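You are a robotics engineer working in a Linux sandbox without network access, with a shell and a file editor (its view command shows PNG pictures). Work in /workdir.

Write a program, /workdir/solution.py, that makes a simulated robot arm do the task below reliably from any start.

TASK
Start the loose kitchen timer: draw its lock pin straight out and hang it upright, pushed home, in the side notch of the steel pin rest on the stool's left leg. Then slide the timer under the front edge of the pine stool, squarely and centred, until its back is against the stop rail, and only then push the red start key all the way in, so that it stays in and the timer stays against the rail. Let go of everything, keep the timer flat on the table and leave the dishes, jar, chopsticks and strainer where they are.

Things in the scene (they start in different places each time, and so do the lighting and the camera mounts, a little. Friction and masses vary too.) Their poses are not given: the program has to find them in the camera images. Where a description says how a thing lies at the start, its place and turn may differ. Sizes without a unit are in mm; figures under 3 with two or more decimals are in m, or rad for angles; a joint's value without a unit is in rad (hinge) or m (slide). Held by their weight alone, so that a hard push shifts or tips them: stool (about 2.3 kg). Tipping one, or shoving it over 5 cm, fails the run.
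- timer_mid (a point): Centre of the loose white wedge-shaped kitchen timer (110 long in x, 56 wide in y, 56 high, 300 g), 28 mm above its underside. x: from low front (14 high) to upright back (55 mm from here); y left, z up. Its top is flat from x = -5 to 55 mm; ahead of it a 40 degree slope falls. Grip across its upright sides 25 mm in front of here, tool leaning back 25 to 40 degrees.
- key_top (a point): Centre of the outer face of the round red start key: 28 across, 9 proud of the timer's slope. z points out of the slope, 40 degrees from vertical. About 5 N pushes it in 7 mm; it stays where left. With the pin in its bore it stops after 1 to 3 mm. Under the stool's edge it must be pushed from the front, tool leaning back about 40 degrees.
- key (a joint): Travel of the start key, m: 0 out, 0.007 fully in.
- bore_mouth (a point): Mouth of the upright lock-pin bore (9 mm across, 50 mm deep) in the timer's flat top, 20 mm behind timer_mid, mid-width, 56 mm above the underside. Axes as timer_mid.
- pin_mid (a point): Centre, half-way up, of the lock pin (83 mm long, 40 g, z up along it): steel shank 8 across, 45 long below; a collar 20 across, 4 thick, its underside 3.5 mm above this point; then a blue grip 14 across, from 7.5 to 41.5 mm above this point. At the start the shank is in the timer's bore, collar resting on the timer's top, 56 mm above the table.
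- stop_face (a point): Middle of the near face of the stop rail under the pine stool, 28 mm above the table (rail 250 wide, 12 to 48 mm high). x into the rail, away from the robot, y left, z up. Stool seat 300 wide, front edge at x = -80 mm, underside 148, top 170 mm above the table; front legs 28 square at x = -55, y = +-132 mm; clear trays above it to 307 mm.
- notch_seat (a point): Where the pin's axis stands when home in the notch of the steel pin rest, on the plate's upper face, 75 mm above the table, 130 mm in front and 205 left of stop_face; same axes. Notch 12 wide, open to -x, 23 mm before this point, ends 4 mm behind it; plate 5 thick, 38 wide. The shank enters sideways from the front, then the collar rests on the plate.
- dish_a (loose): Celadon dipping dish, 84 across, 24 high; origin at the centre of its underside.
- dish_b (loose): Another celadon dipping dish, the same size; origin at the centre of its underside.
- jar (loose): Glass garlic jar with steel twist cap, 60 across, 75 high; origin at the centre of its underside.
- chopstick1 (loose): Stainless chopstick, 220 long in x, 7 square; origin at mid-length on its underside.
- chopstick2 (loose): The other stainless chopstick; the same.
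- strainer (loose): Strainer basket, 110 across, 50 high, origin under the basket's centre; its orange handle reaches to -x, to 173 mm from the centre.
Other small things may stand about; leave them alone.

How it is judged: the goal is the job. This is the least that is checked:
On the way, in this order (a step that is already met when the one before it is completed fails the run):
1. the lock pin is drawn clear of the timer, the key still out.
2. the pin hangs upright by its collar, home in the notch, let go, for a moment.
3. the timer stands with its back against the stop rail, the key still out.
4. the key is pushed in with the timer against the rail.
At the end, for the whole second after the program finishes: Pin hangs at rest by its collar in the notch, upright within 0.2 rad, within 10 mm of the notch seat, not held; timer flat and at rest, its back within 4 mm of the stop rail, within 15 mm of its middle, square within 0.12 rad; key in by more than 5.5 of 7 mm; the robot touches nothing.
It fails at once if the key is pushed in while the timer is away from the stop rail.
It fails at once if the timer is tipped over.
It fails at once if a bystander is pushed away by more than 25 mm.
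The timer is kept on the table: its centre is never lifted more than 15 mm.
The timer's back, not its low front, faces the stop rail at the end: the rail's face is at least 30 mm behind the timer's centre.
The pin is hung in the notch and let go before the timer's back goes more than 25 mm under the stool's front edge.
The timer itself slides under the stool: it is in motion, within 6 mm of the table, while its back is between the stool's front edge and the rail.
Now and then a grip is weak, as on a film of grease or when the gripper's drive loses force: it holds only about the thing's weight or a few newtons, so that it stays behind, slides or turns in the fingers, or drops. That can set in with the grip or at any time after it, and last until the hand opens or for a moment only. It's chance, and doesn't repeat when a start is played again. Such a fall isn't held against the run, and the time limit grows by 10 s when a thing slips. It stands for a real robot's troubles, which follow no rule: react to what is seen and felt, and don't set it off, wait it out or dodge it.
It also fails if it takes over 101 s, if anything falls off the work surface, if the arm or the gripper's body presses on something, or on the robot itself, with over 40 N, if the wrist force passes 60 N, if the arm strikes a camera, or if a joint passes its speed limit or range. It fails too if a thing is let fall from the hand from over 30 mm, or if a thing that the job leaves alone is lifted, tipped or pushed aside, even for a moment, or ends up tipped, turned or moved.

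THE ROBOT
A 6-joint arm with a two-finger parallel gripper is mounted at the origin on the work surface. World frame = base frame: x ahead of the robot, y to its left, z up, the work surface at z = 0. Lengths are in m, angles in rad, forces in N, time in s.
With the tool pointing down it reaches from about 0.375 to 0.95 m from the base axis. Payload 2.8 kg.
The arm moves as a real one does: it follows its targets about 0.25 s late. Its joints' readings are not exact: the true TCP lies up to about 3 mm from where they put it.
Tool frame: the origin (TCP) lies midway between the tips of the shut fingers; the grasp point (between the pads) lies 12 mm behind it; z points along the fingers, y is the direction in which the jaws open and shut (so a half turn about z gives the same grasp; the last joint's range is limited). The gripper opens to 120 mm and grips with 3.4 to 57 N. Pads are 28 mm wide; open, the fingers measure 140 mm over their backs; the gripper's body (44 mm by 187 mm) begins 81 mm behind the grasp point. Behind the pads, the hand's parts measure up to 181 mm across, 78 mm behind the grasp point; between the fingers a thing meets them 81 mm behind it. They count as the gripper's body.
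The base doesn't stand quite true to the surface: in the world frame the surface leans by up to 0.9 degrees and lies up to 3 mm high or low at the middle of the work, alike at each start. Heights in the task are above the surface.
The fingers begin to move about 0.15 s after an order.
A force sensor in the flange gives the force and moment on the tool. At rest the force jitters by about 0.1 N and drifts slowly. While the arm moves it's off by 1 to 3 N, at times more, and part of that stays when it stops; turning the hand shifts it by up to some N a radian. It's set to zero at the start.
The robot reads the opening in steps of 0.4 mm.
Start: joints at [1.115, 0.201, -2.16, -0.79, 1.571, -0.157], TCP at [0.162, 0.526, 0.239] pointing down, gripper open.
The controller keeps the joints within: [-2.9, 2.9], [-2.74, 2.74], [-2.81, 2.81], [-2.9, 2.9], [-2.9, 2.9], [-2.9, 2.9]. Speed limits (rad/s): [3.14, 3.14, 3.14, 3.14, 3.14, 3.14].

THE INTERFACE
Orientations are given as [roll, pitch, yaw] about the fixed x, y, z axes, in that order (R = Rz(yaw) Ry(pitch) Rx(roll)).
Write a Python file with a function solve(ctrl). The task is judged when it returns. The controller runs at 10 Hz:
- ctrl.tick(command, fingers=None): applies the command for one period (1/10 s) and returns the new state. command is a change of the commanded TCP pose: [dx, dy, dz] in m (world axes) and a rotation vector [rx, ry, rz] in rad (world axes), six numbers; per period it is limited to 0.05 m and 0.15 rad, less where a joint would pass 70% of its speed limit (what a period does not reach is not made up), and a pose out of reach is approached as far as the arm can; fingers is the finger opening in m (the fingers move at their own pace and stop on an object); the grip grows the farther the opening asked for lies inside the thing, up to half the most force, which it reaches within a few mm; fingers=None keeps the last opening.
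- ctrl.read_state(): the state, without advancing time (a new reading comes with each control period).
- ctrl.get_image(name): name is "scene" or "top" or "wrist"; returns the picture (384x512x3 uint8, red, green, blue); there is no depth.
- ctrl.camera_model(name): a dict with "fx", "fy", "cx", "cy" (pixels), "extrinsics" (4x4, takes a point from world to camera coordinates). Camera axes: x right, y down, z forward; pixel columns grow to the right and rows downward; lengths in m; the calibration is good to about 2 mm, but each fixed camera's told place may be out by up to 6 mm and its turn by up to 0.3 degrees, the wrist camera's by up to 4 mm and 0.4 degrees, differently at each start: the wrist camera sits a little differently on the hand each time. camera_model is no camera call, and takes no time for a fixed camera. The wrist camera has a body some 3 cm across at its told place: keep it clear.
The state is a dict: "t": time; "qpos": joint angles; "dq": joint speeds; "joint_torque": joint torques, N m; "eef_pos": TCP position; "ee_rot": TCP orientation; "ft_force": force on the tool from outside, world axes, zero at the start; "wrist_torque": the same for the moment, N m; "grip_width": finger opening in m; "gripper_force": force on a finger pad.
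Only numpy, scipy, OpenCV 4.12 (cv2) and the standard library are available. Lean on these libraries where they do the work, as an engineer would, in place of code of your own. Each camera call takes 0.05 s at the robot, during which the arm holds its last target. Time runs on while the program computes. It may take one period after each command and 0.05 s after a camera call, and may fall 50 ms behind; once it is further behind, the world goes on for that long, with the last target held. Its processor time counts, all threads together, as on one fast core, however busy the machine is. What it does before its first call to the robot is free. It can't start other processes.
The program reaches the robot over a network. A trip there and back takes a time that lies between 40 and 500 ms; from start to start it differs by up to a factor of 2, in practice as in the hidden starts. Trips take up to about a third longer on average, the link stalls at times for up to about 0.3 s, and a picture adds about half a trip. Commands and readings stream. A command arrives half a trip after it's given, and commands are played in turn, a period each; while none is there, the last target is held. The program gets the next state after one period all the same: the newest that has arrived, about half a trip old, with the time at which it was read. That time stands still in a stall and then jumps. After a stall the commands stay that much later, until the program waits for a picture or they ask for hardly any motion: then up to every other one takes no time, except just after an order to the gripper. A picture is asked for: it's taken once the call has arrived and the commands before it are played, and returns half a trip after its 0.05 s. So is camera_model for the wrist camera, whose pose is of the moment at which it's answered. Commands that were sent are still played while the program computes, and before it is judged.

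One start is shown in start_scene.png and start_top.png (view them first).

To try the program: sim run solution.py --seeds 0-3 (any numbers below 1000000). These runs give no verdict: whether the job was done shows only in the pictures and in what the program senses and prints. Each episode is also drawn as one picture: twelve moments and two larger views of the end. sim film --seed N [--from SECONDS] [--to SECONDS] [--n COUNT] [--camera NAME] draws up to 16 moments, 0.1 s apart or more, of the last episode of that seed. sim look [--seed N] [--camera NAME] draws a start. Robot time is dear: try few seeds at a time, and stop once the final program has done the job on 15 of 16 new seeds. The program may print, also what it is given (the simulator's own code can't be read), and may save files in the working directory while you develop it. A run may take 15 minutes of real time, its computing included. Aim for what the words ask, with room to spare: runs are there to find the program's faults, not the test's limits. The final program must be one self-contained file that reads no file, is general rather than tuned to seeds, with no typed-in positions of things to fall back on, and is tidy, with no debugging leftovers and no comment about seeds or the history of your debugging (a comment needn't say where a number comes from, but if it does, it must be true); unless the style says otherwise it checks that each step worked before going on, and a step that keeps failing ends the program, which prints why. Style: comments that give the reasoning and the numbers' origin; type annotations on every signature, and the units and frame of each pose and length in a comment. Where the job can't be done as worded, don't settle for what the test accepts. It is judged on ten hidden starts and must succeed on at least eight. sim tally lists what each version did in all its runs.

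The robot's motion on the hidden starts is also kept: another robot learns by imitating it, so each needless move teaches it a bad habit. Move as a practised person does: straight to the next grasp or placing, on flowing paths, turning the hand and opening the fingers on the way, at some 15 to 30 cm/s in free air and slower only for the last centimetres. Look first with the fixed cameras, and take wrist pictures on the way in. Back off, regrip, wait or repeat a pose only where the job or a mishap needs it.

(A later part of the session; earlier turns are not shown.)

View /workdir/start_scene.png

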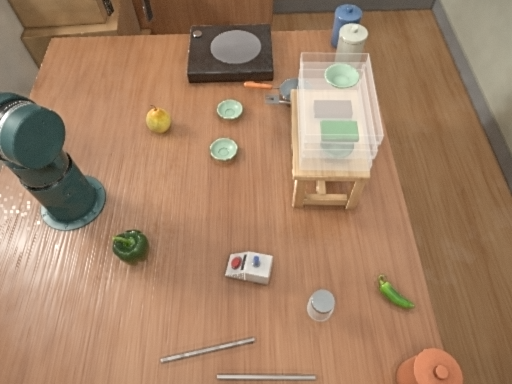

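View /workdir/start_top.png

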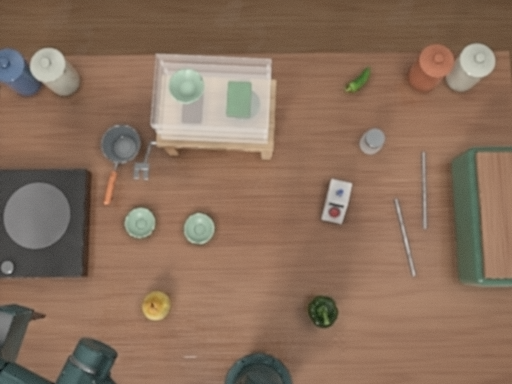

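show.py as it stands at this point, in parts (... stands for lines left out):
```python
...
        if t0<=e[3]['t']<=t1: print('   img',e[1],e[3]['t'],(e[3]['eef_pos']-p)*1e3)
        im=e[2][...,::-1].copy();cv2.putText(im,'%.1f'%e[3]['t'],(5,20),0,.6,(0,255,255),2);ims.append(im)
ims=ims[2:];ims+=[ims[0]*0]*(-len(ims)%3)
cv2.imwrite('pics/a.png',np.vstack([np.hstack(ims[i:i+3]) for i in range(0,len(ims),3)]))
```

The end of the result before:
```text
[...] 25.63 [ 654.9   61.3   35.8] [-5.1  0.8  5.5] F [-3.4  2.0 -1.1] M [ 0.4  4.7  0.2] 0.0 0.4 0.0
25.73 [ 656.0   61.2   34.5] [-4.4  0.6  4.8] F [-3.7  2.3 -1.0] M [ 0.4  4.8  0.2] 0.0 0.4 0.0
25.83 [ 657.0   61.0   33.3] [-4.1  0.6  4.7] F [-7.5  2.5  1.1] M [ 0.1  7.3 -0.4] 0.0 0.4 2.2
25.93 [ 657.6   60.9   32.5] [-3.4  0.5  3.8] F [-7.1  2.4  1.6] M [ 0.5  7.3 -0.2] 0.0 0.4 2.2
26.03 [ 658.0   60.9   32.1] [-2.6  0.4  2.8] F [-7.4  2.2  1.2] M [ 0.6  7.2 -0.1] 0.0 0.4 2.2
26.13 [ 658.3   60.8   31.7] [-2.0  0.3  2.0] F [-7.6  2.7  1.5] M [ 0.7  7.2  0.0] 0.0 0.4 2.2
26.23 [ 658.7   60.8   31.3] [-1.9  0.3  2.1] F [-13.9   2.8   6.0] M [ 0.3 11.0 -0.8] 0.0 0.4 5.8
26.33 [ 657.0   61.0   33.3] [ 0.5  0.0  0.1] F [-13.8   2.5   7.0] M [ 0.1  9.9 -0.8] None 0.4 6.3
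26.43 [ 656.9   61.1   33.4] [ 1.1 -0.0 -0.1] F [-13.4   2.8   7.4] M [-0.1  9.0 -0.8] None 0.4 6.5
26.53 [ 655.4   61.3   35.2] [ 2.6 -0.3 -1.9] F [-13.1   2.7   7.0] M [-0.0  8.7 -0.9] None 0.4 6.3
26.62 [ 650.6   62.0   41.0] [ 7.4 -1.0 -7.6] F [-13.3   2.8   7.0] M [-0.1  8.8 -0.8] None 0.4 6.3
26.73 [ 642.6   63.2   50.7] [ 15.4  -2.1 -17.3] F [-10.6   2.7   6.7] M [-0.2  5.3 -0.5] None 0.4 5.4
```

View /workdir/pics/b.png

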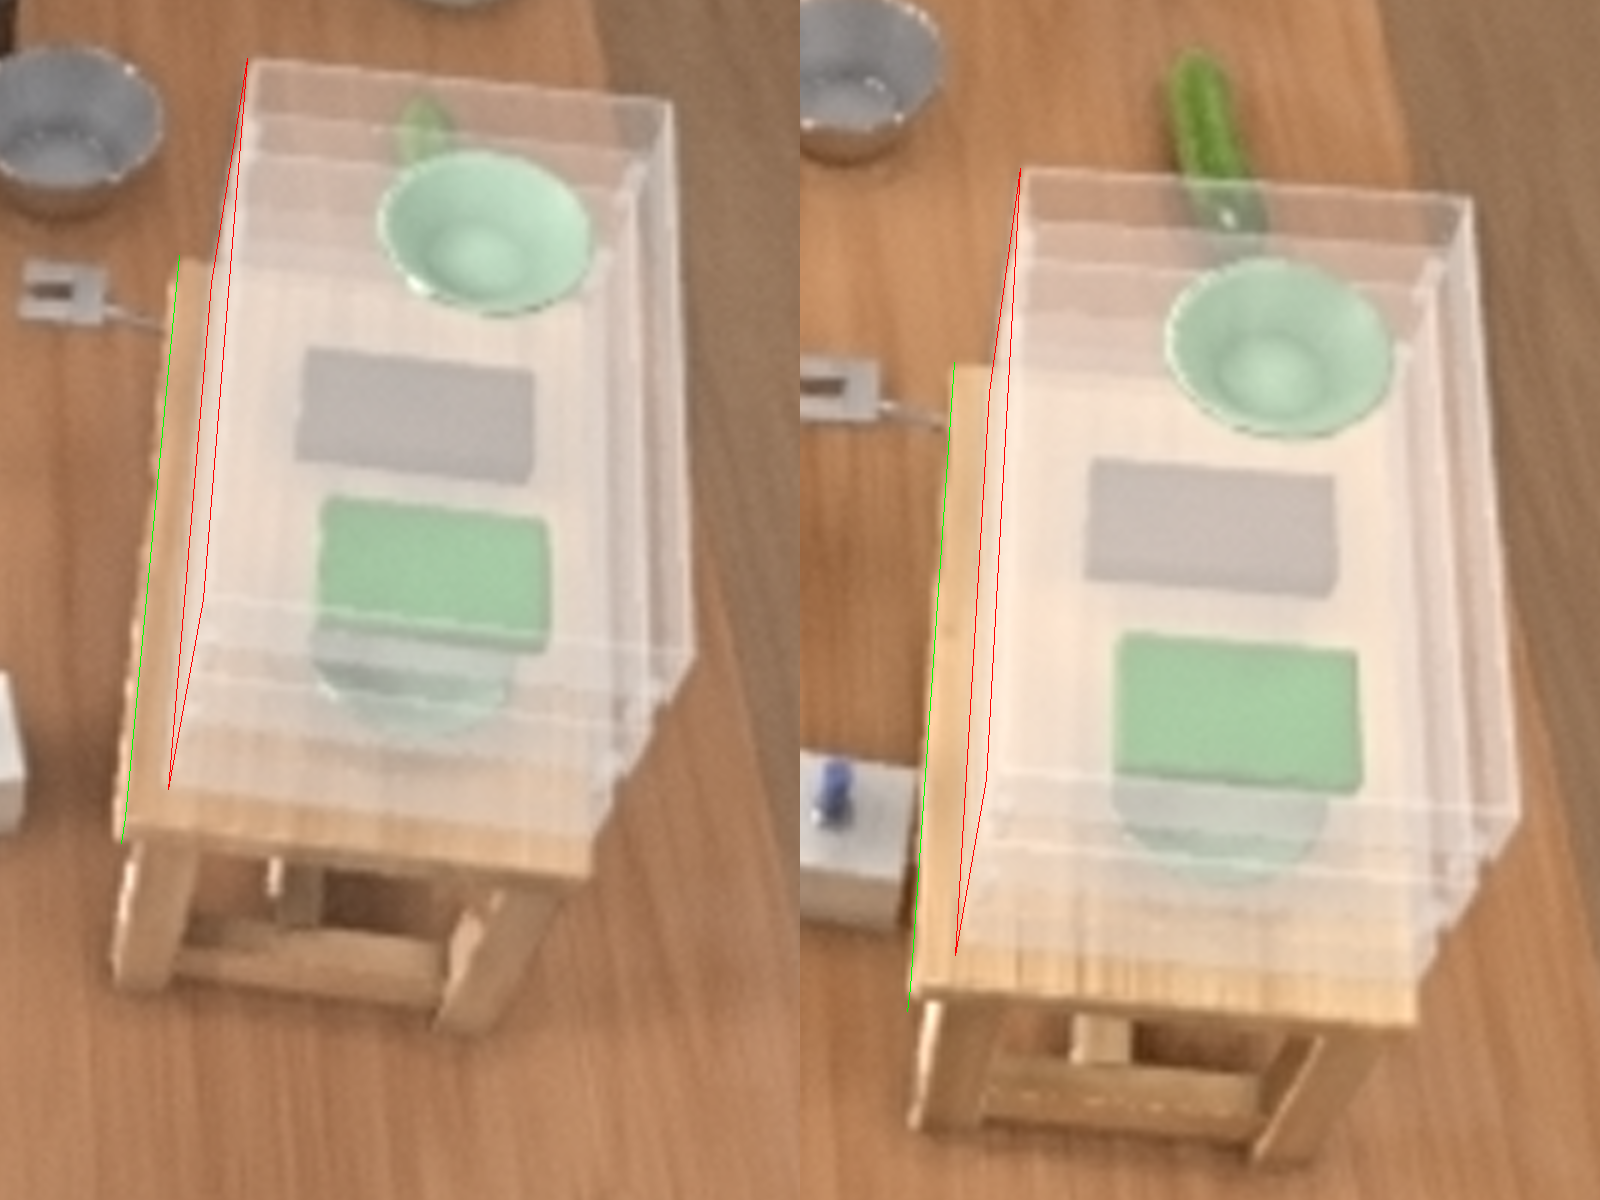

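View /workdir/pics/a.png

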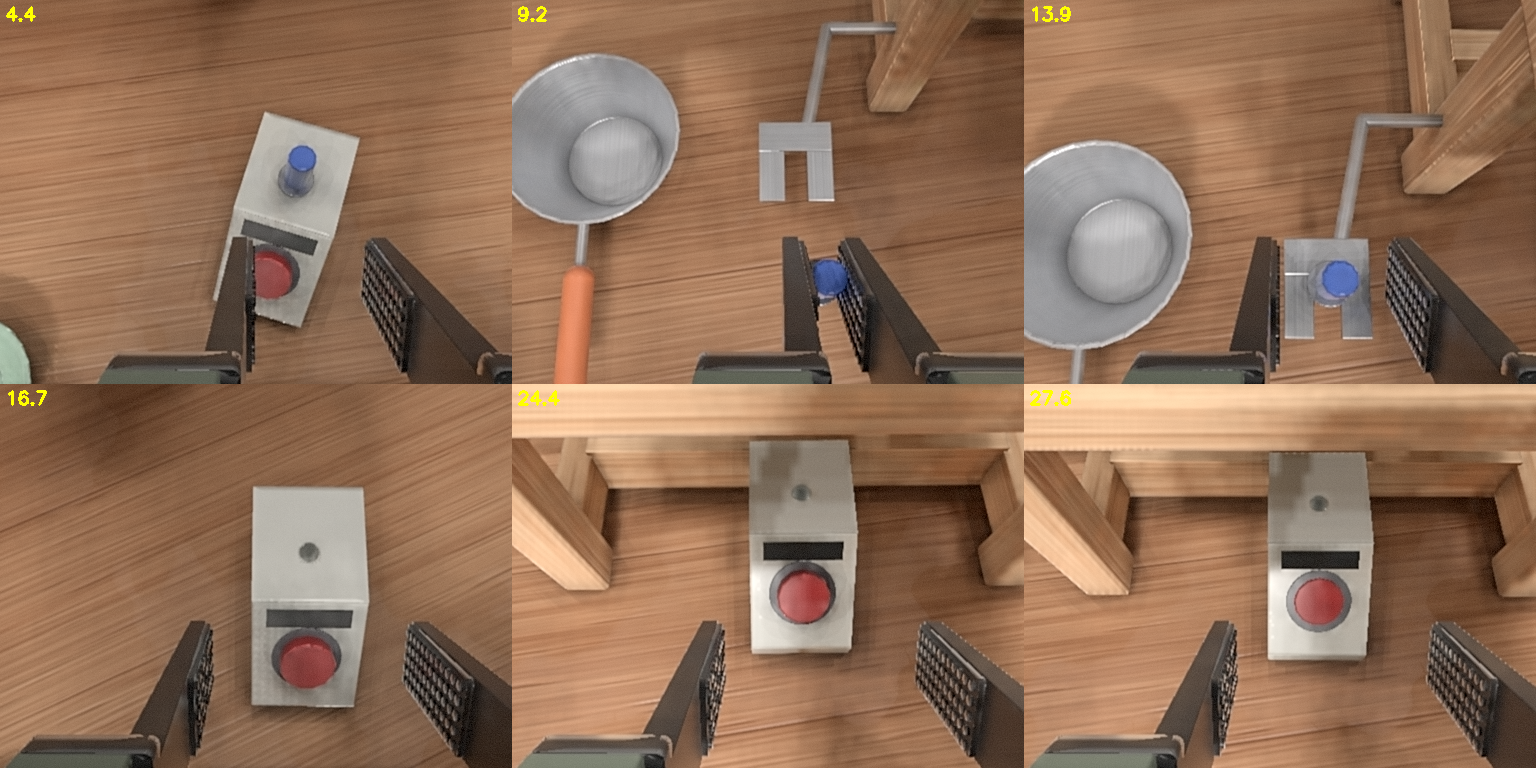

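```bash
cd /workdir; python3 - <<'E'
s=open('solution.py').read()
def rep(a,b):
    global s
    assert s.count(a)==1,(a,s.count(a)); s=s.replace(a,b)

rep('''from scipy.spatial.transform import Rotation
''','''from scipy.spatial.distance import cdist
from scipy.spatial.transform import Rotation
''')
rep('''# Pin frame. Measured''','''# Pin frame. Measured''')
rep('''PIN_GRIP, PIN_WIDTH = 24 * MM, 14 * MM  # gripped here, the leaning fingertips clear the collar
''','''PIN_WIDTH = 14 * MM
PIN_GRIP = 24 * MM  # gripped this far up, the leaning fingertips clear the collar
''')
rep('''def timer_parts(key''','''def lying(place: Sequence[float]) -> Array:
    """The pose of the pin lying on the table, its collar over `place` and its grip towards that
    yaw. It rests on the collar's rim (radius 10 mm) and the shank's tip (4 mm, 45 mm away)."""
    tilt = Rotation.from_euler("y", np.pi / 2 - np.arctan2(10 - 4, 45))
    return standing(place) @ frame(10 * MM * UP, tilt)


def timer_parts(key''')
rep('''        # Each map is higher''','''        shares = np.dstack([r, g, b]) / (r + g + b + 1)[..., None]
        self.oddness = np.linalg.norm(shares - np.median(shares[::4, ::4], axis=(0, 1)), axis=2)  # 0 wood
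        # Each map is higher''')
rep('''    def lift(self, pixel: Array, height: float) -> Array:
        """The world point (m) seen at `pixel` whose z is `height`."""
        ray = self.pose[:3, :3] @ np.r_[(pixel - self.centre) / self.focal, 1.0]
        return self.pose[:3, 3] + ray * (height - self.pose[2, 3]) / ray[2]
''','''    def lift(self, pixels: Array, height: float) -> Array:
        """The world points (m) seen at `pixels` whose z is `height`."""
        rays = np.insert((pixels - self.centre) / self.focal, 2, 1.0, axis=-1) @ self.pose[:3, :3].T
        return self.pose[:3, 3] + rays * (height - self.pose[2, 3]) / rays[..., 2:]
''')
rep('''# --------------------------------------------------------------------------------------- arm
''','''def spot_clutter(top: View, timer: Array, stool: Array) -> Array:
    """What else stands on the table, as columns: rows of world x, y and the top's z, m.

    One picture gives no heights. The celadon dishes are known to be low; anything else that is not
    wood is taken to be 115 mm high, as the tallest small thing seen (a pepper's stem) measured.
    """
    odd = cv2.morphologyEx(np.uint8(top.oddness > 0.07), cv2.MORPH_OPEN, np.ones((3, 3)))
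    celadon = (top.maps["red"] < -5) & (top.greyness > 0.6) & (top.maps["pine"] > 90)
    dishes = cv2.dilate(cv2.morphologyEx(np.uint8(celadon), cv2.MORPH_OPEN, np.ones((5, 5))), np.ones((11, 11)))
    pixels = 3 * np.argwhere(odd[::3, ::3])[:, ::-1]
    heights = np.where(dishes[pixels[:, 1], pixels[:, 0]], 0.028, 0.115)
    points = np.where((heights < 0.1)[:, None], top.lift(pixels, 0.02), top.lift(pixels, 0.06))
    from_timer, from_stool = (apply(np.linalg.inv(standing(place)), points) for place in (timer, stool))
    is_timer = (np.abs(from_timer[:, :2]) < (0.068, 0.04)).all(1)
    is_rest = (np.abs(from_stool[:, :2] - (-0.1, 0.19)) < (0.065, 0.046)).all(1)
    keep = ~is_timer & ~is_rest & (np.abs(points[:, 1]) < 0.5) & (from_stool[:, 0] < 0)
    return np.c_[points[:, :2], heights][keep]


def spot_lying_pin(view: View, table: float) -> Array | None:
    """The place (see `lying`) of the pin on a table at z = `table` m, if a wrist picture shows it."""
    found = []
    count, labels = cv2.connectedComponents(np.uint8(view.maps["blue"] > 15))
    for label in range(1, count):
        pixels = np.argwhere(labels == label)[:, ::-1]
        if not 100 < len(pixels) < 6000:
            continue
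        points = view.lift(pixels, table + 13 * MM)[:, :2]
        axis = np.linalg.eigh(np.cov(points.T))[1][:, 1]
        # The blue grip gives the axis; the shank lies at whichever end differs more from the wood.
        guesses = [np.r_[points.mean(0) - 21 * MM * way, table, np.arctan2(way[1], way[0])] for way in (axis, -axis)]
        shank = box((0,), (-2, 0, 2), range(-40, 3, 3))
        guess = max(guesses, key=lambda g: sample(view.oddness, view.project(apply(lying(g), shank))[None]).mean())
        found.append(fit(view, lambda p: placed(lying(p), PIN), guess, (4 * MM, 4 * MM, 0.3 * MM, 0.15), (8, 4, 2)))
    place, match = max(found, key=lambda f: f[1], default=(None, 0.0))
    return place if match > 0.5 else None


# --------------------------------------------------------------------------------------- arm
''')
i=s.index('def reachable');j=s.index('class Robot')
s=s[:i]+'''# Balls that cover the hand and the wrist behind it: tool-frame x, y, z and radius, m. In turn the
# fingers (30 mm open), the body, the camera and the flange.
HAND = MM * np.array([*((0, y, z, 14) for y in (-17, 17) for z in (-10, -35, -60)),
                      *((0, y, z, 28) for y in (-72, -36, 0, 36, 72) for z in (-112, -145)),
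                      (69, -21, -164, 24), (0, 0, -190, 50), (0, 0, -240, 55)])


def wrist_balls(pose: Array) -> Array | None:
    """Balls (world x, y, z and radius, m) that cover the forearm's end, which is the arm's lowest
    part when the hand leans back. None if the hand pose is too near a joint limit or the base.

    The link lengths (m) were fitted to joint and TCP readings, the balls to pictures of the arm.
    """
    wrist = pose[:3, 3] - 0.2401 * pose[:3, 2]
    swing = Rotation.from_euler("z", np.arctan2(wrist[1], wrist[0]) - np.arcsin(0.0862 / np.hypot(*wrist[:2])))
    wrist, axes = swing.inv().apply(wrist), swing.inv().as_matrix() @ pose[:3, :3]
    pitch = np.arctan2(-axes[2, 2], axes[0, 2])  # of the link from joint 4 to joint 5, from upright
    out, up = wrist[0] - 0.1999 * np.sin(pitch), wrist[2] - 0.1999 * np.cos(pitch)  # joint 4
    upper, fore, above = 0.4193, 0.369, up - 0.3299
    elbow = np.arccos(np.clip((out ** 2 + above ** 2 - upper ** 2 - fore ** 2) / (2 * upper * fore), -1, 1))
    joint2 = np.arctan2(out, above) - np.arctan2(fore * np.sin(elbow), upper + fore * np.cos(elbow))
    joint4, joint6 = pitch - joint2 - elbow, np.arctan2(axes[1, 1], axes[1, 0]) + np.pi / 2
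    if not (out > 0.13 and up > 0.09 and 0.3 < elbow < 2.76 and abs(joint4) < 2.84 and np.cos(joint6) > np.cos(2.8)):
        return None
    return np.c_[swing.apply([(out, side, up) for side in np.linspace(-0.02, 0.12, 8)]), np.full(8, 0.047)]


def misses(balls: Array, columns: Array) -> bool:
    """Whether no ball (world x, y, z, radius; m) touches a column (world x, y, top; m)."""
    over = np.maximum(balls[:, 2:3] - columns[:, 2], 0)
    return bool((np.hypot(cdist(balls[:, :2], columns[:, :2]), over) > balls[:, 3:]).all())


'''+s[j:]
rep('''        def misses(z: Array) -> Array:
''','''        def errors(z: Array) -> Array:
            """Distance of each edge from the model's outline, px."""
''')
rep('''            miss = misses(z)
            return np.r_[np.sign(miss) * scale * np.sqrt(np.log1p((miss / scale) ** 2)), z]''','''            error = errors(z)
            return np.r_[np.sign(error) * scale * np.sqrt(np.log1p((error / scale) ** 2)), z]''')
rep('np.abs(misses(z)) < 1.2','np.abs(errors(z)) < 1.2')
i=s.index('        first = Rotation.from_matrix(self.target');j=s.index('        times = np.r_[0')
s=s[:i]+'''        poses = np.array([self.target, *(pose for pose, _ in legs)])
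        turns = Rotation.from_matrix(poses[:, :3, :3])
        quats = turns.as_quat()
        quats[1:] *= np.cumprod(np.sign((quats[1:] * quats[:-1]).sum(1)))[:, None]  # the short way round
        knots = np.c_[poses[:, :3, 3], quats]
        spans = np.maximum(np.linalg.norm(np.diff(knots[:, :3], axis=0), axis=1) / [speed for _, speed in legs],
                           (turns[1:] * turns[:-1].inv()).magnitude() / TURN_RATE)
'''+s[j:]
rep('Rotation.from_rotvec(point[3:]) * first)','Rotation.from_quat(point[3:]))')
i=s.index('    def relax');j=s.index('    def feel')
s=s[:i]+'''    def relax(self, way: Array | None = None, more: float = 0.0) -> None:
        """Take back the command's lead over the hand: wholly, or along the world direction `way`
        and by `more` m beyond."""
        lead = self.target[:3, 3] - self.pose[:3, 3]
        if way is not None:
            lead = (lead @ way + more) * way
        parts = int(np.linalg.norm(lead) / 0.02) + 1  # well under the limit for one period
        for _ in range(parts):
            self.tick(moved(self.target, -lead / parts))

'''+s[j:]
i=s.index('    def feel');j=s.index('    def force_against')
s=s[:i]+'''    def feel(self, poses: Iterator[Array], goal: Array, way: Array, push: Callable[[], float], touch: float,
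             fingers: float | None = None, proceed: Callable[[], bool] = lambda: True) -> float | None:
        """Follow `poses`, while `proceed` holds, until the hand meets something. That is expected at
        the hand pose `goal`, moving along the world direction `way`; `push` reads the force against it.

        The sensor's offset changes with the motion, so the zero is renewed until 6 mm from the goal.
        From there a rise of `touch` N counts; before, it takes 5 N more. Returns how far (m) past
        the goal the contact was, or None if there was none.
        """
        history = [push()]
        zero = history[0]
        for pose in itertools.chain(poses, (self.target for _ in range(4))):
            self.tick(pose, fingers)
            history.append(push())
            past = float((self.pose[:3, 3] - goal[:3, 3]) @ way)
            close = past > -6 * MM
            if not close:
                zero = float(np.median(history[-7:]))
            if history[-1] - zero > touch + (0.0 if close else 5.0):
                self.relax(way, 0.7 * MM)  # the hand creeps about that far while the news travels
                return past
            if not proceed():
                break
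        return None

'''+s[j:]
rep('''        before, after = self.states[-1], self.ctrl.read_state()
        self.states.append(after)
        # The hand may still be creeping, and the picture is about 0.05 s older than this reading.
        velocity = (after["eef_pos"] - before["eef_pos"]) / max(after["t"] - before["t"], PERIOD)
        pose = moved(self.pose, -0.05 * velocity)
''','''        before = self.pose
        self.states.append(self.ctrl.read_state())
        # The hand may still be creeping, and the picture is about 0.05 s older than this reading.
        share = 0.05 / max(self.states[-1]["t"] - self.states[-2]["t"], PERIOD)
        pose = between(self.pose, before, share)
''')
rep('''def placed(pose''','''def between(a: Array, b: Array, share: float) -> Array:
    """The pose `share` of the way from `a` to `b`."""
    first = Rotation.from_matrix(a[:3, :3])
    turn = (Rotation.from_matrix(b[:3, :3]) * first.inv()).as_rotvec()
    return frame(a[:3, 3] + share * (b[:3, 3] - a[:3, 3]), Rotation.from_rotvec(share * turn) * first)


def placed(pose''')
i=s.index('TRIES = 4')
s=s[:i]+'''TRIES = 4  # of one step, before giving up
PIN_OPENING, TIMER_OPENING = 0.045, 0.080  # m; 12 mm or more a side covers the top camera's error
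FROM_AFAR = ((0.01, 0.01, 2 * MM, 0.05), (24, 10, 4, 2))  # a rough place's spread; reaches in px
RAIL_LEAN = np.radians(22)  # the least lean at which a grip keeps the camera off the stool at the rail


class Job:
    """The task's steps. `timer` and `stool` are the latest estimates of their places, `clutter`
    the other things as columns. `held` is always the pin's pose in the tool frame."""

    def __init__(self, robot: Robot) -> None:
        self.robot = robot
        top = robot.fixed_view("top")
        self.timer, self.stool = spot_timer(top), spot_stool(top)
        self.clutter = spot_clutter(top, self.timer, self.stool)
        robot.calibrate_mount()

    def run(self) -> None:
        """Do the job."""
        self.hang_pin()
        self.start_timer()
        self.robot.note("done")

    @property
    def ahead(self) -> Array:
        """The world direction into the notch and into the rail."""
        return standing(self.stool)[:3, 0]

    def arm_clear(self, pose: Array) -> bool:
        """Whether the arm can take a hand pose without its wrist touching anything."""
        balls = wrist_balls(pose)
        return balls is not None and misses(balls, self.clutter)

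    def greatest_lean(self, poses: Callable[[float], Sequence[Array]], most: int, least: int) -> float:
        """The greatest lean (rad), between `most` and `least` degrees, at which the arm can take
        all of `poses(lean)`. Leaning back keeps the camera off the stool, but it lowers the wrist
        and folds the arm towards its limits."""
        for lean in np.radians(np.arange(most, least - 1, -2)):
            if all(map(self.arm_clear, poses(lean))):
                return float(lean)
        raise Failure("the arm has no room for the next grasp")

    def survey(self, point: Array) -> View:
        """After a mishap: rise, and look at the table around a world point (m) from 0.37 m up."""
        spot = apply(np.linalg.inv(standing(self.stool)), point)
        spot = apply(standing(self.stool), [min(spot[0] - 0.05, -0.15), spot[1], 0.21])
        lean = self.greatest_lean(lambda a: [hand_at(spot, self.stool[3], a)], 24, 0)
        clear = moved(self.robot.target, max(0.12 - self.robot.target[2, 3], 0.0) * UP)
        self.robot.move([(clear, 0.18), (hand_at(spot, self.stool[3], lean), FAST)], TIMER_OPENING)
        return self.robot.wrist_view()

    # ---- the pin

    def hang_pin(self) -> None:
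        """Get the pin from the timer into the notch, from wherever a slip leaves it."""
        held = self.draw_pin()
        for _ in range(TRIES):
            if held is not None and self.seat_pin(held):
                return
            held = self.recover_pin()
        raise Failure("the pin will not hang in the notch")

    def pin_grasp(self, collar: Array, lean: float) -> Array:
        """The hand pose that grips an upright pin whose collar is at a world point (m). The pin is
        round, so the hand already has the heading that it needs at the notch."""
        return hand_at(collar + PIN_GRIP * UP, self.stool[3], lean)

    def pin_seat(self) -> Array:
        """The pose of the pin hanging home in the notch."""
        return standing(np.r_[apply(standing(self.stool), NOTCH), self.stool[3]])

    def swing_to(self, end: Array) -> None:
        """Move to a hand pose on an arc about the base, which a straight line from the start would
        pass too closely. The descent comes late, so the wrist stays high over what is on the way."""
        start, legs = self.robot.target, []
        (r0, a0), (r1, a1) = ((np.hypot(*p[:2, 3]), np.arctan2(p[1, 3], p[0, 3])) for p in (start, end))
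        for u in np.linspace(0, 1, 9)[1:]:
            pose, r, a = between(start, end, u), r0 + u * (r1 - r0), a0 + u * (a1 - a0)
            pose[:3, 3] = r * np.cos(a), r * np.sin(a), start[2, 3] + u * u * (end[2, 3] - start[2, 3])
            legs.append((pose, FAST))
        self.robot.move(legs, PIN_OPENING, blend=0.8)

    def draw_pin(self) -> Array | None:
        """Grip the pin in the timer, draw it and carry it to the notch's mouth. Returns `held`, or
        None if the pin is not there or the fingers lose it."""
        robot, bore = self.robot, apply(standing(self.timer), BORE)
        short = -0.045 * self.ahead + 0.03 * UP  # from here the camera sees the whole timer
        lean = self.greatest_lean(lambda a: [moved(self.pin_grasp(bore, a), s) for s in (short, 0 * UP)], 30, 16)
        self.swing_to(moved(self.pin_grasp(bore, lean), short))
        view = robot.wrist_view()
        if not self.locate_timer(view):
            raise Failure("the wrist camera does not show the timer")
        self.stool[2] = self.timer[2]
        pin = standing(np.r_[apply(standing(self.timer), BORE), self.stool[3]])
        if self.pin_offset(view, pin) is None:
            return None
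        grasp = self.pin_grasp(pin[:3, 3], lean)
        robot.move([(grasp, NEAR)])
        held = np.linalg.inv(grasp) @ pin
        # The shank is 45 mm long, and can sink some 25 mm in a weak grip before the pin is lost:
        # only after 70 mm is a held pin surely clear of the bore.
        draw = [(moved(grasp, 0.015 * UP), 0.05), (moved(grasp, 0.085 * UP), NEAR)]
        return held if robot.grip(PIN_WIDTH) and self.carry_pin(draw, held) else None

    def pin_offset(self, view: View, pose: Array, spread: Sequence[float] = (3 * MM,) * 3) -> Array | None:
        """How far (m, in the frame of `pose`) the pin's grip shows from where it would with the pin
        at that pose; None if it does not show there."""
        offset, match = fit(view, lambda p: placed(pose @ frame(p), PIN), np.zeros(3), spread, (16, 6, 3))
        centre = view.project(apply(pose @ frame(offset), [[[0.0, 0.0, 0.034]]]))
        self.robot.note(f"pin shows {np.round(offset / MM, 1)} mm from where expected (match {match:.2f})")
        return offset if sample(view.maps["blue"], centre)[0, 0] > 10 else None

    def carry_pin(self, lift: Sequence[Leg], held: Array) -> bool:
        """Follow `lift` and go on to the notch's mouth; stops and returns False if the pin is lost."""
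        # 55 mm short of home the camera sees the plate past the fingertips, and the joints, which
        # stick briefly as they start, have a run-up before the shank enters.
        mouth = moved(self.pin_seat() @ np.linalg.inv(held), -0.055 * self.ahead + 0.015 * UP)
        high = moved(mouth, 0.2 * (lift[-1][0] - mouth)[:3, 3] * [1, 1, 0] + 0.025 * UP - 0.012 * self.ahead)
        return self.robot.move([*lift, (high, FAST), (mouth, 0.18)], proceed=lambda: self.robot.holds(PIN_WIDTH))

    def locate_rest(self, view: View) -> None:
        """Update the stool's place from the pin rest's plate."""
        foot = NOTCH * [1, 1, 0]  # the fit turns the plate about the notch, not about the far rail
        guess = np.r_[apply(standing(self.stool), foot), self.stool[3]]
        place, match = fit(view, lambda p: placed(standing(p) @ frame(-foot), FORK), guess, *FROM_AFAR)
        self.robot.note(f"notch at {np.round(place, 4)} (match {match:.2f})")
        if match < 0.5:
            raise Failure("the wrist camera does not show the pin rest")
        self.stool = np.r_[apply(standing(place), -foot), place[3]]

    def seat_pin(self, held: Array) -> bool:
        """From the notch's mouth, push the pin home, set it down and let go. Returns whether it
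        is then seen hanging there."""
        robot = self.robot
        for _ in range(TRIES):
            view = robot.wrist_view()
            self.locate_rest(view)
            slip = self.pin_offset(view, view.pose @ np.linalg.inv(robot.mount) @ held, (2 * MM, 0.5 * MM, 10 * MM))
            if slip is None or not robot.holds(PIN_WIDTH):
                return False
            # Seen nearly end-on, the pin's height in the fingers is good to some 4 mm, and it can
            # only have sunk. The pads fix it sideways.
            grip = held @ frame([slip[0], 0.0, min(slip[2], 0.0)])
            home, way = self.pin_seat() @ np.linalg.inv(grip), self.ahead
            above, shank = moved(home, 6 * MM * UP), apply(grip, [0.0, 0.0, -8 * MM])
            # Some 4 N on the rest already turns the light stool, so the last 2.5 mm are a crawl.
            legs = [(moved(above, -0.038 * way + 4 * MM * UP), 0.08), (moved(above, -2.5 * MM * way), 0.05),
                    (moved(above, 5 * MM * way), 0.004)]
            past = robot.feel(robot.path(legs), above, way, lambda: robot.light_force_against(way, shank), 0.7,
                              proceed=lambda: robot.holds(PIN_WIDTH))
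            robot.note(f"notch's end {felt(past)}")
            if not robot.holds(PIN_WIDTH):
                return False
            if past is None or past > -6 * MM:
                break
            # Stopped early: the collar hangs lower than it seemed, or the shank met a prong.
            robot.move([(moved(above, -0.055 * way + 0.015 * UP), 0.08)])
            held = held @ frame(-6 * MM * UP)
        else:
            raise Failure("the pin will not enter the notch")

        down = robot.target[2, 3] - home[2, 3]
        legs = [(moved(robot.target, (1.5 * MM - down) * UP), 0.02), (moved(robot.target, -(down + 0.02) * UP), 0.007)]
        past = robot.feel(robot.path(legs), moved(home, -2 * MM * UP), -UP, lambda: robot.force_against(-UP), 1.5)
        robot.note(f"plate {felt(past)}")
        robot.release(PIN_OPENING)
        offset = self.pin_offset(robot.wrist_view(settle=0), self.pin_seat(), (5 * MM, 3 * MM, 1 * MM))
        return offset is not None and np.hypot(*offset[:2]) < 4.5 * MM

    def recover_pin(self) -> Array | None:
        """Find the pin after a slip, take it again and carry it to the notch's mouth. Returns
        `held`, or None if that goes wrong too."""
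        robot = self.robot
        robot.note("the pin is not where it should be; looking for it")
        hand, seat = robot.pose[:3, 3], self.pin_seat()
        if np.linalg.norm((hand - apply(standing(self.timer), BORE))[:2]) < 0.03:
            robot.release(PIN_OPENING)
            held = self.draw_pin()  # it most likely stayed in the bore
            if held is not None or robot.width < PIN_WIDTH:
                return held
        elif np.linalg.norm(hand - seat[:3, 3]) < 0.04:
            robot.release(PIN_OPENING)
            offset = self.pin_offset(robot.wrist_view(), seat, (10 * MM, 3 * MM, 1 * MM))
            if offset is not None:  # it hangs in the notch, short of home
                pin = seat @ frame([offset[0], 0.0, 0.0])
                grasp = self.pin_grasp(pin[:3, 3], self.greatest_lean(lambda a: [self.pin_grasp(pin[:3, 3], a)], 30, 16))
                robot.move([(grasp, NEAR)])
                held, out = np.linalg.inv(grasp) @ pin, moved(grasp, 8 * MM * UP - 0.04 * self.ahead)
                lift = [(moved(grasp, 8 * MM * UP), 0.03), (out, 0.08)]
                return held if robot.grip(PIN_WIDTH) and self.carry_pin(lift, held) else None
        return self.pick_up_pin(self.find_fallen_pin(hand))

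    def find_fallen_pin(self, near: Array) -> Array:
        """The place (see `lying`) of the pin, which fell near a world point (m)."""
        view = self.survey(near)
        self.locate_timer(view)  # the fall may have nudged it
        place = spot_lying_pin(view, self.timer[2])
        for name in ("top", "scene"):  # it rolled out of the wrist camera's sight
            if place is None:
                fixed = self.robot.fixed_view(name)
                spots = [fixed.lift(blob, 0.013) for blob in blobs(fixed.maps["blue"] > 8, 8, 120)]
                spot = min(spots, key=lambda s: np.linalg.norm(s - near), default=None)
                if spot is not None and np.linalg.norm((spot - near)[:2]) < 0.3:
                    place = spot_lying_pin(self.survey(spot), self.timer[2])
        if place is None:
            raise Failure("the fallen pin is nowhere to be seen lying on the table")
        self.robot.note(f"pin lies at {np.round(place, 4)}")
        return place

    def hand_clear(self, pose: Array) -> bool:
        """Whether the arm can take a hand pose, and come straight down to it, touching nothing."""
        stool, timer = standing(self.stool), standing(self.timer)
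        columns = np.vstack([self.clutter,
                             apply(stool, box((-80, -70), range(-150, 151, 10), (307,))),
                             apply(stool, box(range(-80, 120, 10), (-150, 150), (307,))),
                             apply(stool, box(range(-153, -110, 7), range(186, 225, 9), (75,))),
                             apply(stool, np.linspace(ROD[0], ROD[1], 8)),
                             apply(timer, box(range(-55, 56, 10), range(-28, 29, 8), (56,)))])
        outside = apply(np.linalg.inv(stool), pose[:3, 3])[0] < -0.08 or abs(apply(np.linalg.inv(stool), pose[:3, 3])[1]) > 0.15
        return outside and self.arm_clear(pose) and misses(np.c_[apply(pose, HAND[:, :3]), HAND[:, 3]], columns)

    @staticmethod
    def lying_grasp(place: Array, flip: bool, lean: float) -> Array:
        """The hand pose that grips the lying pin's blue part with the fingertips' low corner 2.5 mm
        off the table. The camera's side is towards the grip's end, or with `flip` the shank's."""
        towards_end = lean if flip else -lean  # the pads then reach that way from the tips
        along = 23 * MM - 15 * MM * np.sin(towards_end)
        point = apply(standing(place), [along, 0.0, 2.5 * MM + 14 * MM * abs(np.sin(lean))])
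        return hand_at(point, place[3] + np.pi * flip, lean, 0.0)

    def pick_up_pin(self, place: Array) -> Array | None:
        """Take the pin from the table to the notch's mouth. Returns `held`, or None if it is lost.

        With the hand leaning 50 degrees towards the grip's end, the pin sits in the fingers much as
        when it is drawn. Where there is no room for that, the pin is first laid where there is.
        """
        robot, low = self.robot, np.radians(-50)
        if not self.hand_clear(self.lying_grasp(place, False, low)):
            place = self.lay_pin_handy(place, low)
            if place is None:
                return None
        held = self.grip_lying_pin(place, False, low)
        if held is None:
            return None
        # Right the pin well in front of the stool, which the turning hand would otherwise sweep.
        raised = moved(robot.target, 0.12 * UP)
        upright = self.pin_seat() @ np.linalg.inv(held)
        spot = apply(np.linalg.inv(standing(self.stool)), raised[:3, 3])
        upright[:3, 3] = apply(standing(self.stool), [-0.21, spot[1], 0.15])
        lift = [(raised, NEAR), *self.turn_to(raised, upright)]
        return held if self.carry_pin(lift, held) else None

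    def turn_to(self, start: Array, end: Array) -> list[Leg]:
        """Legs between two hand poses of any heading: by way of the hand pointing straight down, and
        through the headings that the last joint's range allows, with the turn away from the stool."""
        bearing = np.arctan2(end[1, 3], end[0, 3])
        yaws = [(np.arctan2(p[0, 1], -p[1, 1]) - bearing + np.pi) % (2 * np.pi) - np.pi for p in (start, end)]
        spot = apply(np.linalg.inv(standing(self.stool)), (start[:3, 3] + end[:3, 3]) / 2)
        point = apply(standing(self.stool), [min(spot[0], -0.21), spot[1], max(spot[2], 0.13)])
        return [(hand_at(point, bearing + np.mean(yaws), 0.0, 0.0), 0.2), (end, 0.2)]

    def grip_lying_pin(self, place: Array, flip: bool, lean: float) -> Array | None:
        """Come down on the lying pin, with a last look on the way, and grip it. Returns `held`, or
        None if it is no longer there."""
        robot = self.robot
        ready = moved(self.lying_grasp(place, flip, lean), 0.07 * UP)
        robot.move([*self.turn_to(robot.target, moved(ready, 0.04 * UP)), (ready, NEAR)], 0.03)
        view = robot.wrist_view()
        if self.pin_offset(view, lying(place), (5 * MM,) * 3) is not None:
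            place, _ = fit(view, lambda p: placed(lying(p), PIN), place, (5 * MM, 5 * MM, 0.3 * MM, 0.1), (16, 6, 3))
        grasp = self.lying_grasp(place, flip, lean)
        robot.move([(moved(grasp, 0.02 * UP), NEAR), (grasp, 0.04)])
        robot.hold(2)
        return np.linalg.inv(grasp) @ lying(place) if robot.grip(PIN_WIDTH) else None

    def lay_pin_handy(self, place: Array, low: float) -> Array | None:
        """Pick the lying pin up with a steep hand and lay it at the nearest place in front of the
        stool where it can be gripped at the lean `low`. Returns that place, or None if it is lost."""
        robot = self.robot
        spots = apply(standing(self.stool), box((-170, -200, -230), range(-200, 301, 25), (0,)))
        goals = [np.r_[spot[:2], place[2], self.stool[3] + yaw] for spot in spots for yaw in (-2.2, -1.8, 1.8, 2.2)]
        goals.sort(key=lambda g: np.linalg.norm(g[:2] - place[:2]) - 0.03 * np.cos(g[3] - place[3]))
        grips = [(flip, lean) for lean in np.radians([0, 20, -20, 35, -35]) for flip in (False, True)
                 if self.hand_clear(self.lying_grasp(place, flip, lean))]
        plan = next(((goal, grip) for goal in (goals if grips else ()) if self.hand_clear(self.lying_grasp(goal, False, low))
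                     for grip in grips if self.hand_clear(self.lying_grasp(goal, *grip))), None)
        if plan is None:
            raise Failure("the fallen pin lies where the hand has no room to take it")
        goal, grip = plan
        if self.grip_lying_pin(place, *grip) is None:
            return None
        down = self.lying_grasp(goal, *grip)
        raised, over = moved(robot.target, 0.1 * UP), moved(down, 0.1 * UP)
        legs = [(raised, NEAR), *self.turn_to(raised, over), (moved(down, 0.02 * UP), NEAR), (moved(down, MM * UP), 0.04)]
        if not robot.move(legs, proceed=lambda: robot.holds(PIN_WIDTH)):
            return None
        robot.hold(2)
        robot.release(0.03)
        robot.move([(over, NEAR)])
        return goal

    # ---- the timer

    def start_timer(self) -> None:
        """Get the timer against the rail and press its key there."""
        robot = self.robot
        ready = self.over_timer()
        clear = moved(robot.target, -0.04 * self.ahead + 0.035 * UP)
        high = moved(ready, 0.2 * (clear - ready)[:3, 3] * [1, 1, 0] + 0.025 * UP)
        robot.move([(clear, 0.15), (high, FAST), (ready, 0.18)], TIMER_OPENING)
        pressed = False
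        for _ in range(2 * TRIES):
            view = robot.wrist_view()
            if not self.locate_timer(view):
                self.find_timer()
            elif not self.at_rail(view):
                self.slide_timer()
            elif self.key_travel(view) > 5.5 * MM and pressed:
                return
            else:
                pressed = self.press_key()
        raise Failure("the timer will not stay against the rail with its key in")

    def locate_timer(self, view: View) -> bool:
        """Update the timer's place from a wrist picture; returns whether the timer shows. If it is
        not where expected, the fit starts again from each red spot, at several headings."""
        seat = [apply(standing(self.stool), SEAT)]
        red = blobs(view.maps["red"] > 0.8 * (view.maps["pine"] + 10), 150, 8000)[:2]
        guesses = [self.timer] + [
            np.r_[apply(standing(np.r_[view.lift(blob, 0.04), yaw]), [0.036, 0.0, 0.0])[:2], self.timer[2], yaw]
            for blob in red for yaw in self.timer[3] + np.array([0.0, 0.3, -0.3, 0.6, -0.6])]
        for guess in guesses:
            place, match = fit(view, lambda p: placed(standing(p), timer_parts()), guess, *FROM_AFAR, seat)
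            if match > 0.65:
                self.robot.note(f"timer at {np.round(place, 4)} (match {match:.2f})")
                self.timer = place
                return True
        return False

    def find_timer(self) -> None:
        """Look from higher up for a timer that stayed behind, and go over it."""
        self.robot.note("the timer is not where it should be; looking for it")
        if not any(self.locate_timer(self.survey(self.timer[:3] - back * self.ahead)) for back in (0.05, 0.13)):
            raise Failure("the timer is nowhere to be seen")
        self.robot.move([(self.over_timer(), FAST)], TIMER_OPENING)

    def at_rail(self, view: View) -> bool:
        """Whether the timer is square, centred and against the rail, by about half of what the task
        allows. Near the rail, the stool is located in the same picture so that errors cancel."""
        if np.linalg.norm((self.timer - self.before_rail(0.0))[:2]) > 0.03:
            return False
        hidden = [apply(standing(self.stool), SEAT), apply(standing(self.timer), WEDGE)]
        guess = np.r_[self.stool[:2], self.timer[2], self.stool[3]]
        place, match = fit(view, lambda p: placed(standing(p), FRONTS), guess, (3 * MM, 3 * MM, 0.5 * MM, 0.01),
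                           (10, 4, 2), hidden)
        if match > 0.45:
            self.stool = place
        gap, side, _ = -apply(np.linalg.inv(standing(self.stool)) @ standing(self.timer), [TIMER_BACK, 0.0, 0.0])
        skew = self.timer[3] - self.stool[3]
        self.robot.note(f"timer's back {gap / MM:.1f} mm from the rail, {side / MM:.1f} mm off centre, "
                        f"{skew:.3f} rad off square (match {match:.2f})")
        return gap < 2.7 * MM and abs(side) < 8 * MM and abs(skew) < 0.06

    def before_rail(self, gap: float) -> Array:
        """The timer's place when it is square and centred with its back `gap` m from the rail."""
        return np.r_[apply(standing(self.stool), [-TIMER_BACK - gap, 0.0, 0.0])[:2], self.timer[2], self.stool[3]]

    @staticmethod
    def timer_grasp(place: Array, lean: float) -> Array:
        """The hand pose that grips the sides of the timer standing at `place`.

        At 30 degrees the grasp point is the task's, 25 mm ahead of the middle. Towards RAIL_LEAN it
        moves down the slope, which keeps the camera's centre 25 mm or more from the seat and the
        trays at the rail. Smaller leans do not go under the stool, so they use the task's point.
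        """
        share = np.interp(lean, [RAIL_LEAN, np.radians(30)], [1, 0]) if lean >= RAIL_LEAN else 0.0
        tips = MM * np.array([-19 - 19 * share, 0.0, 24 - 7.5 * share])  # timer frame
        return hand_at(apply(standing(place), tips), place[3], lean, 0.0)

    def slide_lean(self) -> float:
        """The lean (rad) for sliding the timer from where it is."""
        way = np.linspace(self.timer, self.lined_up(), 7)
        return self.greatest_lean(lambda a: [self.timer_grasp(place, a) for place in way], 30, 10)

    def lined_up(self) -> Array:
        """The place from which the timer goes straight in: 15 mm short of the seat's edge, or 20 mm
        short of the rail for a timer that is already between the legs."""
        x, y, _ = apply(np.linalg.inv(standing(self.stool)), self.timer[:3])
        return self.before_rail(0.095 if x < -0.13 or abs(y) > 0.06 else max(-x - TIMER_BACK - 0.02, 0.02))

    def over_timer(self) -> Array:
        """The hand pose, 60 mm over the grasp, from which the timer is looked at."""
        return moved(self.timer_grasp(self.timer, self.slide_lean()), 0.06 * UP)

    def slide_timer(self) -> None:
        """Grip the timer, slide it to the rail, let go and draw back to where the result shows."""
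        robot, lean, way = self.robot, self.slide_lean(), self.ahead
        grasp, lined_up = self.timer_grasp(self.timer, lean), self.lined_up()
        robot.move([(moved(grasp, 0.04 * UP), NEAR), (grasp, NEAR)], TIMER_OPENING)
        free = robot.reading("ft_force", 4)[2]
        robot.hold(1)

        def on_table(legs: Sequence[Leg]) -> Iterator[Array]:
            """The path, raised or lowered by up to 2 mm so as to bear on the table with about 3 N:
            the table leans, and the moving arm sags."""
            rise = 0.0
            for pose in robot.path(legs):
                load = robot.states[-1]["ft_force"][2] - free
                rise = np.clip(rise + 0.05 * MM * (load - 3.0), -2 * MM, 2 * MM)
                yield moved(pose, rise * UP)

        # With too small a lean for the stool, the timer is only lined up, and gripped anew there.
        # The stool slides at about 7 N, hence the crawl and the light touch at the end.
        legs = [(self.timer_grasp(lined_up, lean), 0.15)]
        if lean >= RAIL_LEAN:
            legs += [(self.timer_grasp(self.before_rail(gap), lean), speed)
                     for gap, speed in ((0.012, 0.11), (0.002, 0.03), (-0.008, 0.005))]
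        if robot.grip(TIMER_WIDTH):
            past = robot.feel(on_table(legs), self.timer_grasp(self.before_rail(0.0), lean), way,
                              lambda: robot.force_against(way), 2.0, proceed=lambda: robot.holds(TIMER_WIDTH))
            robot.note(f"slid at a lean of {np.degrees(lean):.0f} degrees; rail {felt(past)}")
        robot.release(TIMER_OPENING)
        carried = robot.pose @ np.linalg.inv(grasp) @ standing(self.timer)
        self.timer = np.r_[carried[:2, 3], self.timer[2], np.arctan2(carried[1, 0], carried[0, 0])]
        if np.linalg.norm((self.timer - self.before_rail(0.0))[:2]) < 0.02:
            robot.move([(self.key_pose(-0.05, self.key_lean()), 0.15)])
        else:
            robot.move([(moved(robot.target, 0.04 * UP), 0.15), (self.over_timer(), 0.15)])

    # ---- the key

    def key_pose(self, depth: float, lean: float) -> Array:
        """The hand pose with the shut fingertips `depth` m past the face of the unpressed key."""
        point = apply(standing(self.timer) @ KEY_BASE, [0.0, 0.0, KEY_PROUD - depth])
        return hand_at(point, self.timer[3], lean, 0.0)

    def key_lean(self) -> float:
        """The lean (rad) for pressing: within 10 degrees of square to the key's face."""
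        return self.greatest_lean(lambda a: [self.key_pose(d, a) for d in (-0.05, -0.02, 0.01)], 38, 30)

    def key_travel(self, view: View) -> float:
        """How far in (m) the key shows in a wrist picture."""
        pose = standing(self.timer)
        (travel,), _ = fit(view, lambda p: placed(pose, timer_parts(p[0])[1:]), np.array([3 * MM]), (5 * MM,), (6, 3, 2))
        self.robot.note(f"key shows {travel / MM:.1f} mm in")
        return float(travel)

    def press_key(self) -> bool:
        """Shut the fingers on the way, push the key along its axis to its stop, and draw back.
        Returns whether the stop was felt."""
        robot, lean = self.robot, self.key_lean()
        way = -(standing(self.timer) @ KEY_BASE)[:3, 2]
        legs = [(self.key_pose(depth, lean), speed)
                for depth, speed in ((-0.005, 0.1), (KEY_TRAVEL, 0.018), (KEY_TRAVEL + 0.009, 0.005))]
        # The key moves at about 5 N, so 8.5 N is its stop.
        past = robot.feel(robot.path(legs), self.key_pose(0.0, lean), way, lambda: robot.force_against(way), 8.5, 0.0)
        robot.note(f"key's stop {felt(past)}")
        for count, pose in enumerate(robot.path([(self.key_pose(-0.05, lean), 0.15)])):
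            robot.tick(pose, TIMER_OPENING if count > 3 else None)  # off the key, open to uncover it
        return past is not None


def felt(past: float | None) -> str:
    """A result of Robot.feel, in words."""
    return "not felt" if past is None else f"felt at {past / MM:+.1f} mm"


def solve(ctrl: Any) -> None:
    """Do the job, or print why it could not be done."""
    try:
        Job(Robot(ctrl)).run()
    except Failure as failure:
        print(f"Giving up: {failure}.")
'''
open('solution.py','w').write(s)
E
cat > t1.py <<'E'
from solution import *
import pickle,time,glob
np.set_printoptions(precision=3,suppress=True,linewidth=200)
ims=[]
for f in sorted(glob.glob('d/s*.pkl')):
    d=pickle.load(open(f,'rb'));t=time.process_time()
    v=View(d['top'],d['top_m'],np.linalg.inv(d['top_m']['extrinsics']))
    j=Job.__new__(Job);j.timer=spot_timer(v);j.stool=spot_stool(v);j.clutter=spot_clutter(v,j.timer,j.stool);t1=time.process_time()
    l=j.slide_lean();t2=time.process_time();T=j.timer;j.timer=j.before_rail(0);k=j.key_lean()
    print(T,j.stool,len(j.clutter),np.degrees([l,k]),round(t1-t,3),round(t2-t1,3))
    im=d['top'].copy()
    for c in j.clutter: cv2.circle(im,tuple(np.int32(v.project(np.r_[c[:2],.06 if c[2]>.1 else .02]))),0,(255,0,0) if c[2]>.1 else (0,0,255))
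    ims.append(im)
cv2.imwrite('pics/a.png',np.vstack([np.hstack(ims[r*3:r*3+3]) for r in range(4)])[...,::-1])
E
python3 t1.py
```

View /workdir/pics/a.png

```text
[ 0.531 -0.027  0.     0.119] [ 0.716  0.003  0.    -0.157] 1047 [30. 38.] 0.098 0.002
[ 0.574 -0.206  0.     0.326] [0.698 0.097 0.    0.   ] 915 [26. 38.] 0.094 0.003
[ 0.587 -0.08   0.    -0.197] [ 0.726 -0.077  0.    -0.105] 1130 [28. 38.] 0.09 0.002
[ 0.546 -0.172  0.    -0.189] [ 0.741 -0.012  0.     0.052] 1147 [22. 38.] 0.098 0.004
[ 0.528 -0.179 -0.    -0.25 ] [ 0.756 -0.037  0.    -0.105] 1051 [22. 38.] 0.087 0.003
[ 0.473 -0.119  0.    -0.369] [ 0.739 -0.01   0.    -0.052] 1015 [30. 38.] 0.092 0.002
[ 0.596 -0.112  0.    -0.218] [ 0.749 -0.04   0.    -0.052] 954 [30. 38.] 0.089 0.002
[ 0.484 -0.076  0.     0.345] [ 0.745  0.022  0.    -0.052] 1048 [30. 38.] 0.089 0.002
[ 0.492 -0.09   0.     0.059] [0.751 0.05  0.    0.105] 1157 [30. 38.] 0.098 0.002
[ 0.532 -0.02   0.     0.469] [0.731 0.022 0.    0.105] 978 [30. 38.] 0.088 0.002
[ 0.55  -0.153  0.     0.449] [ 0.756 -0.089  0.    -0.105] 1161 [24. 38.] 0.091 0.004
[ 0.458 -0.071  0.    -0.432] [ 0.73   0.045  0.    -0.157] 1061 [26. 38.] 0.1 0.002
```

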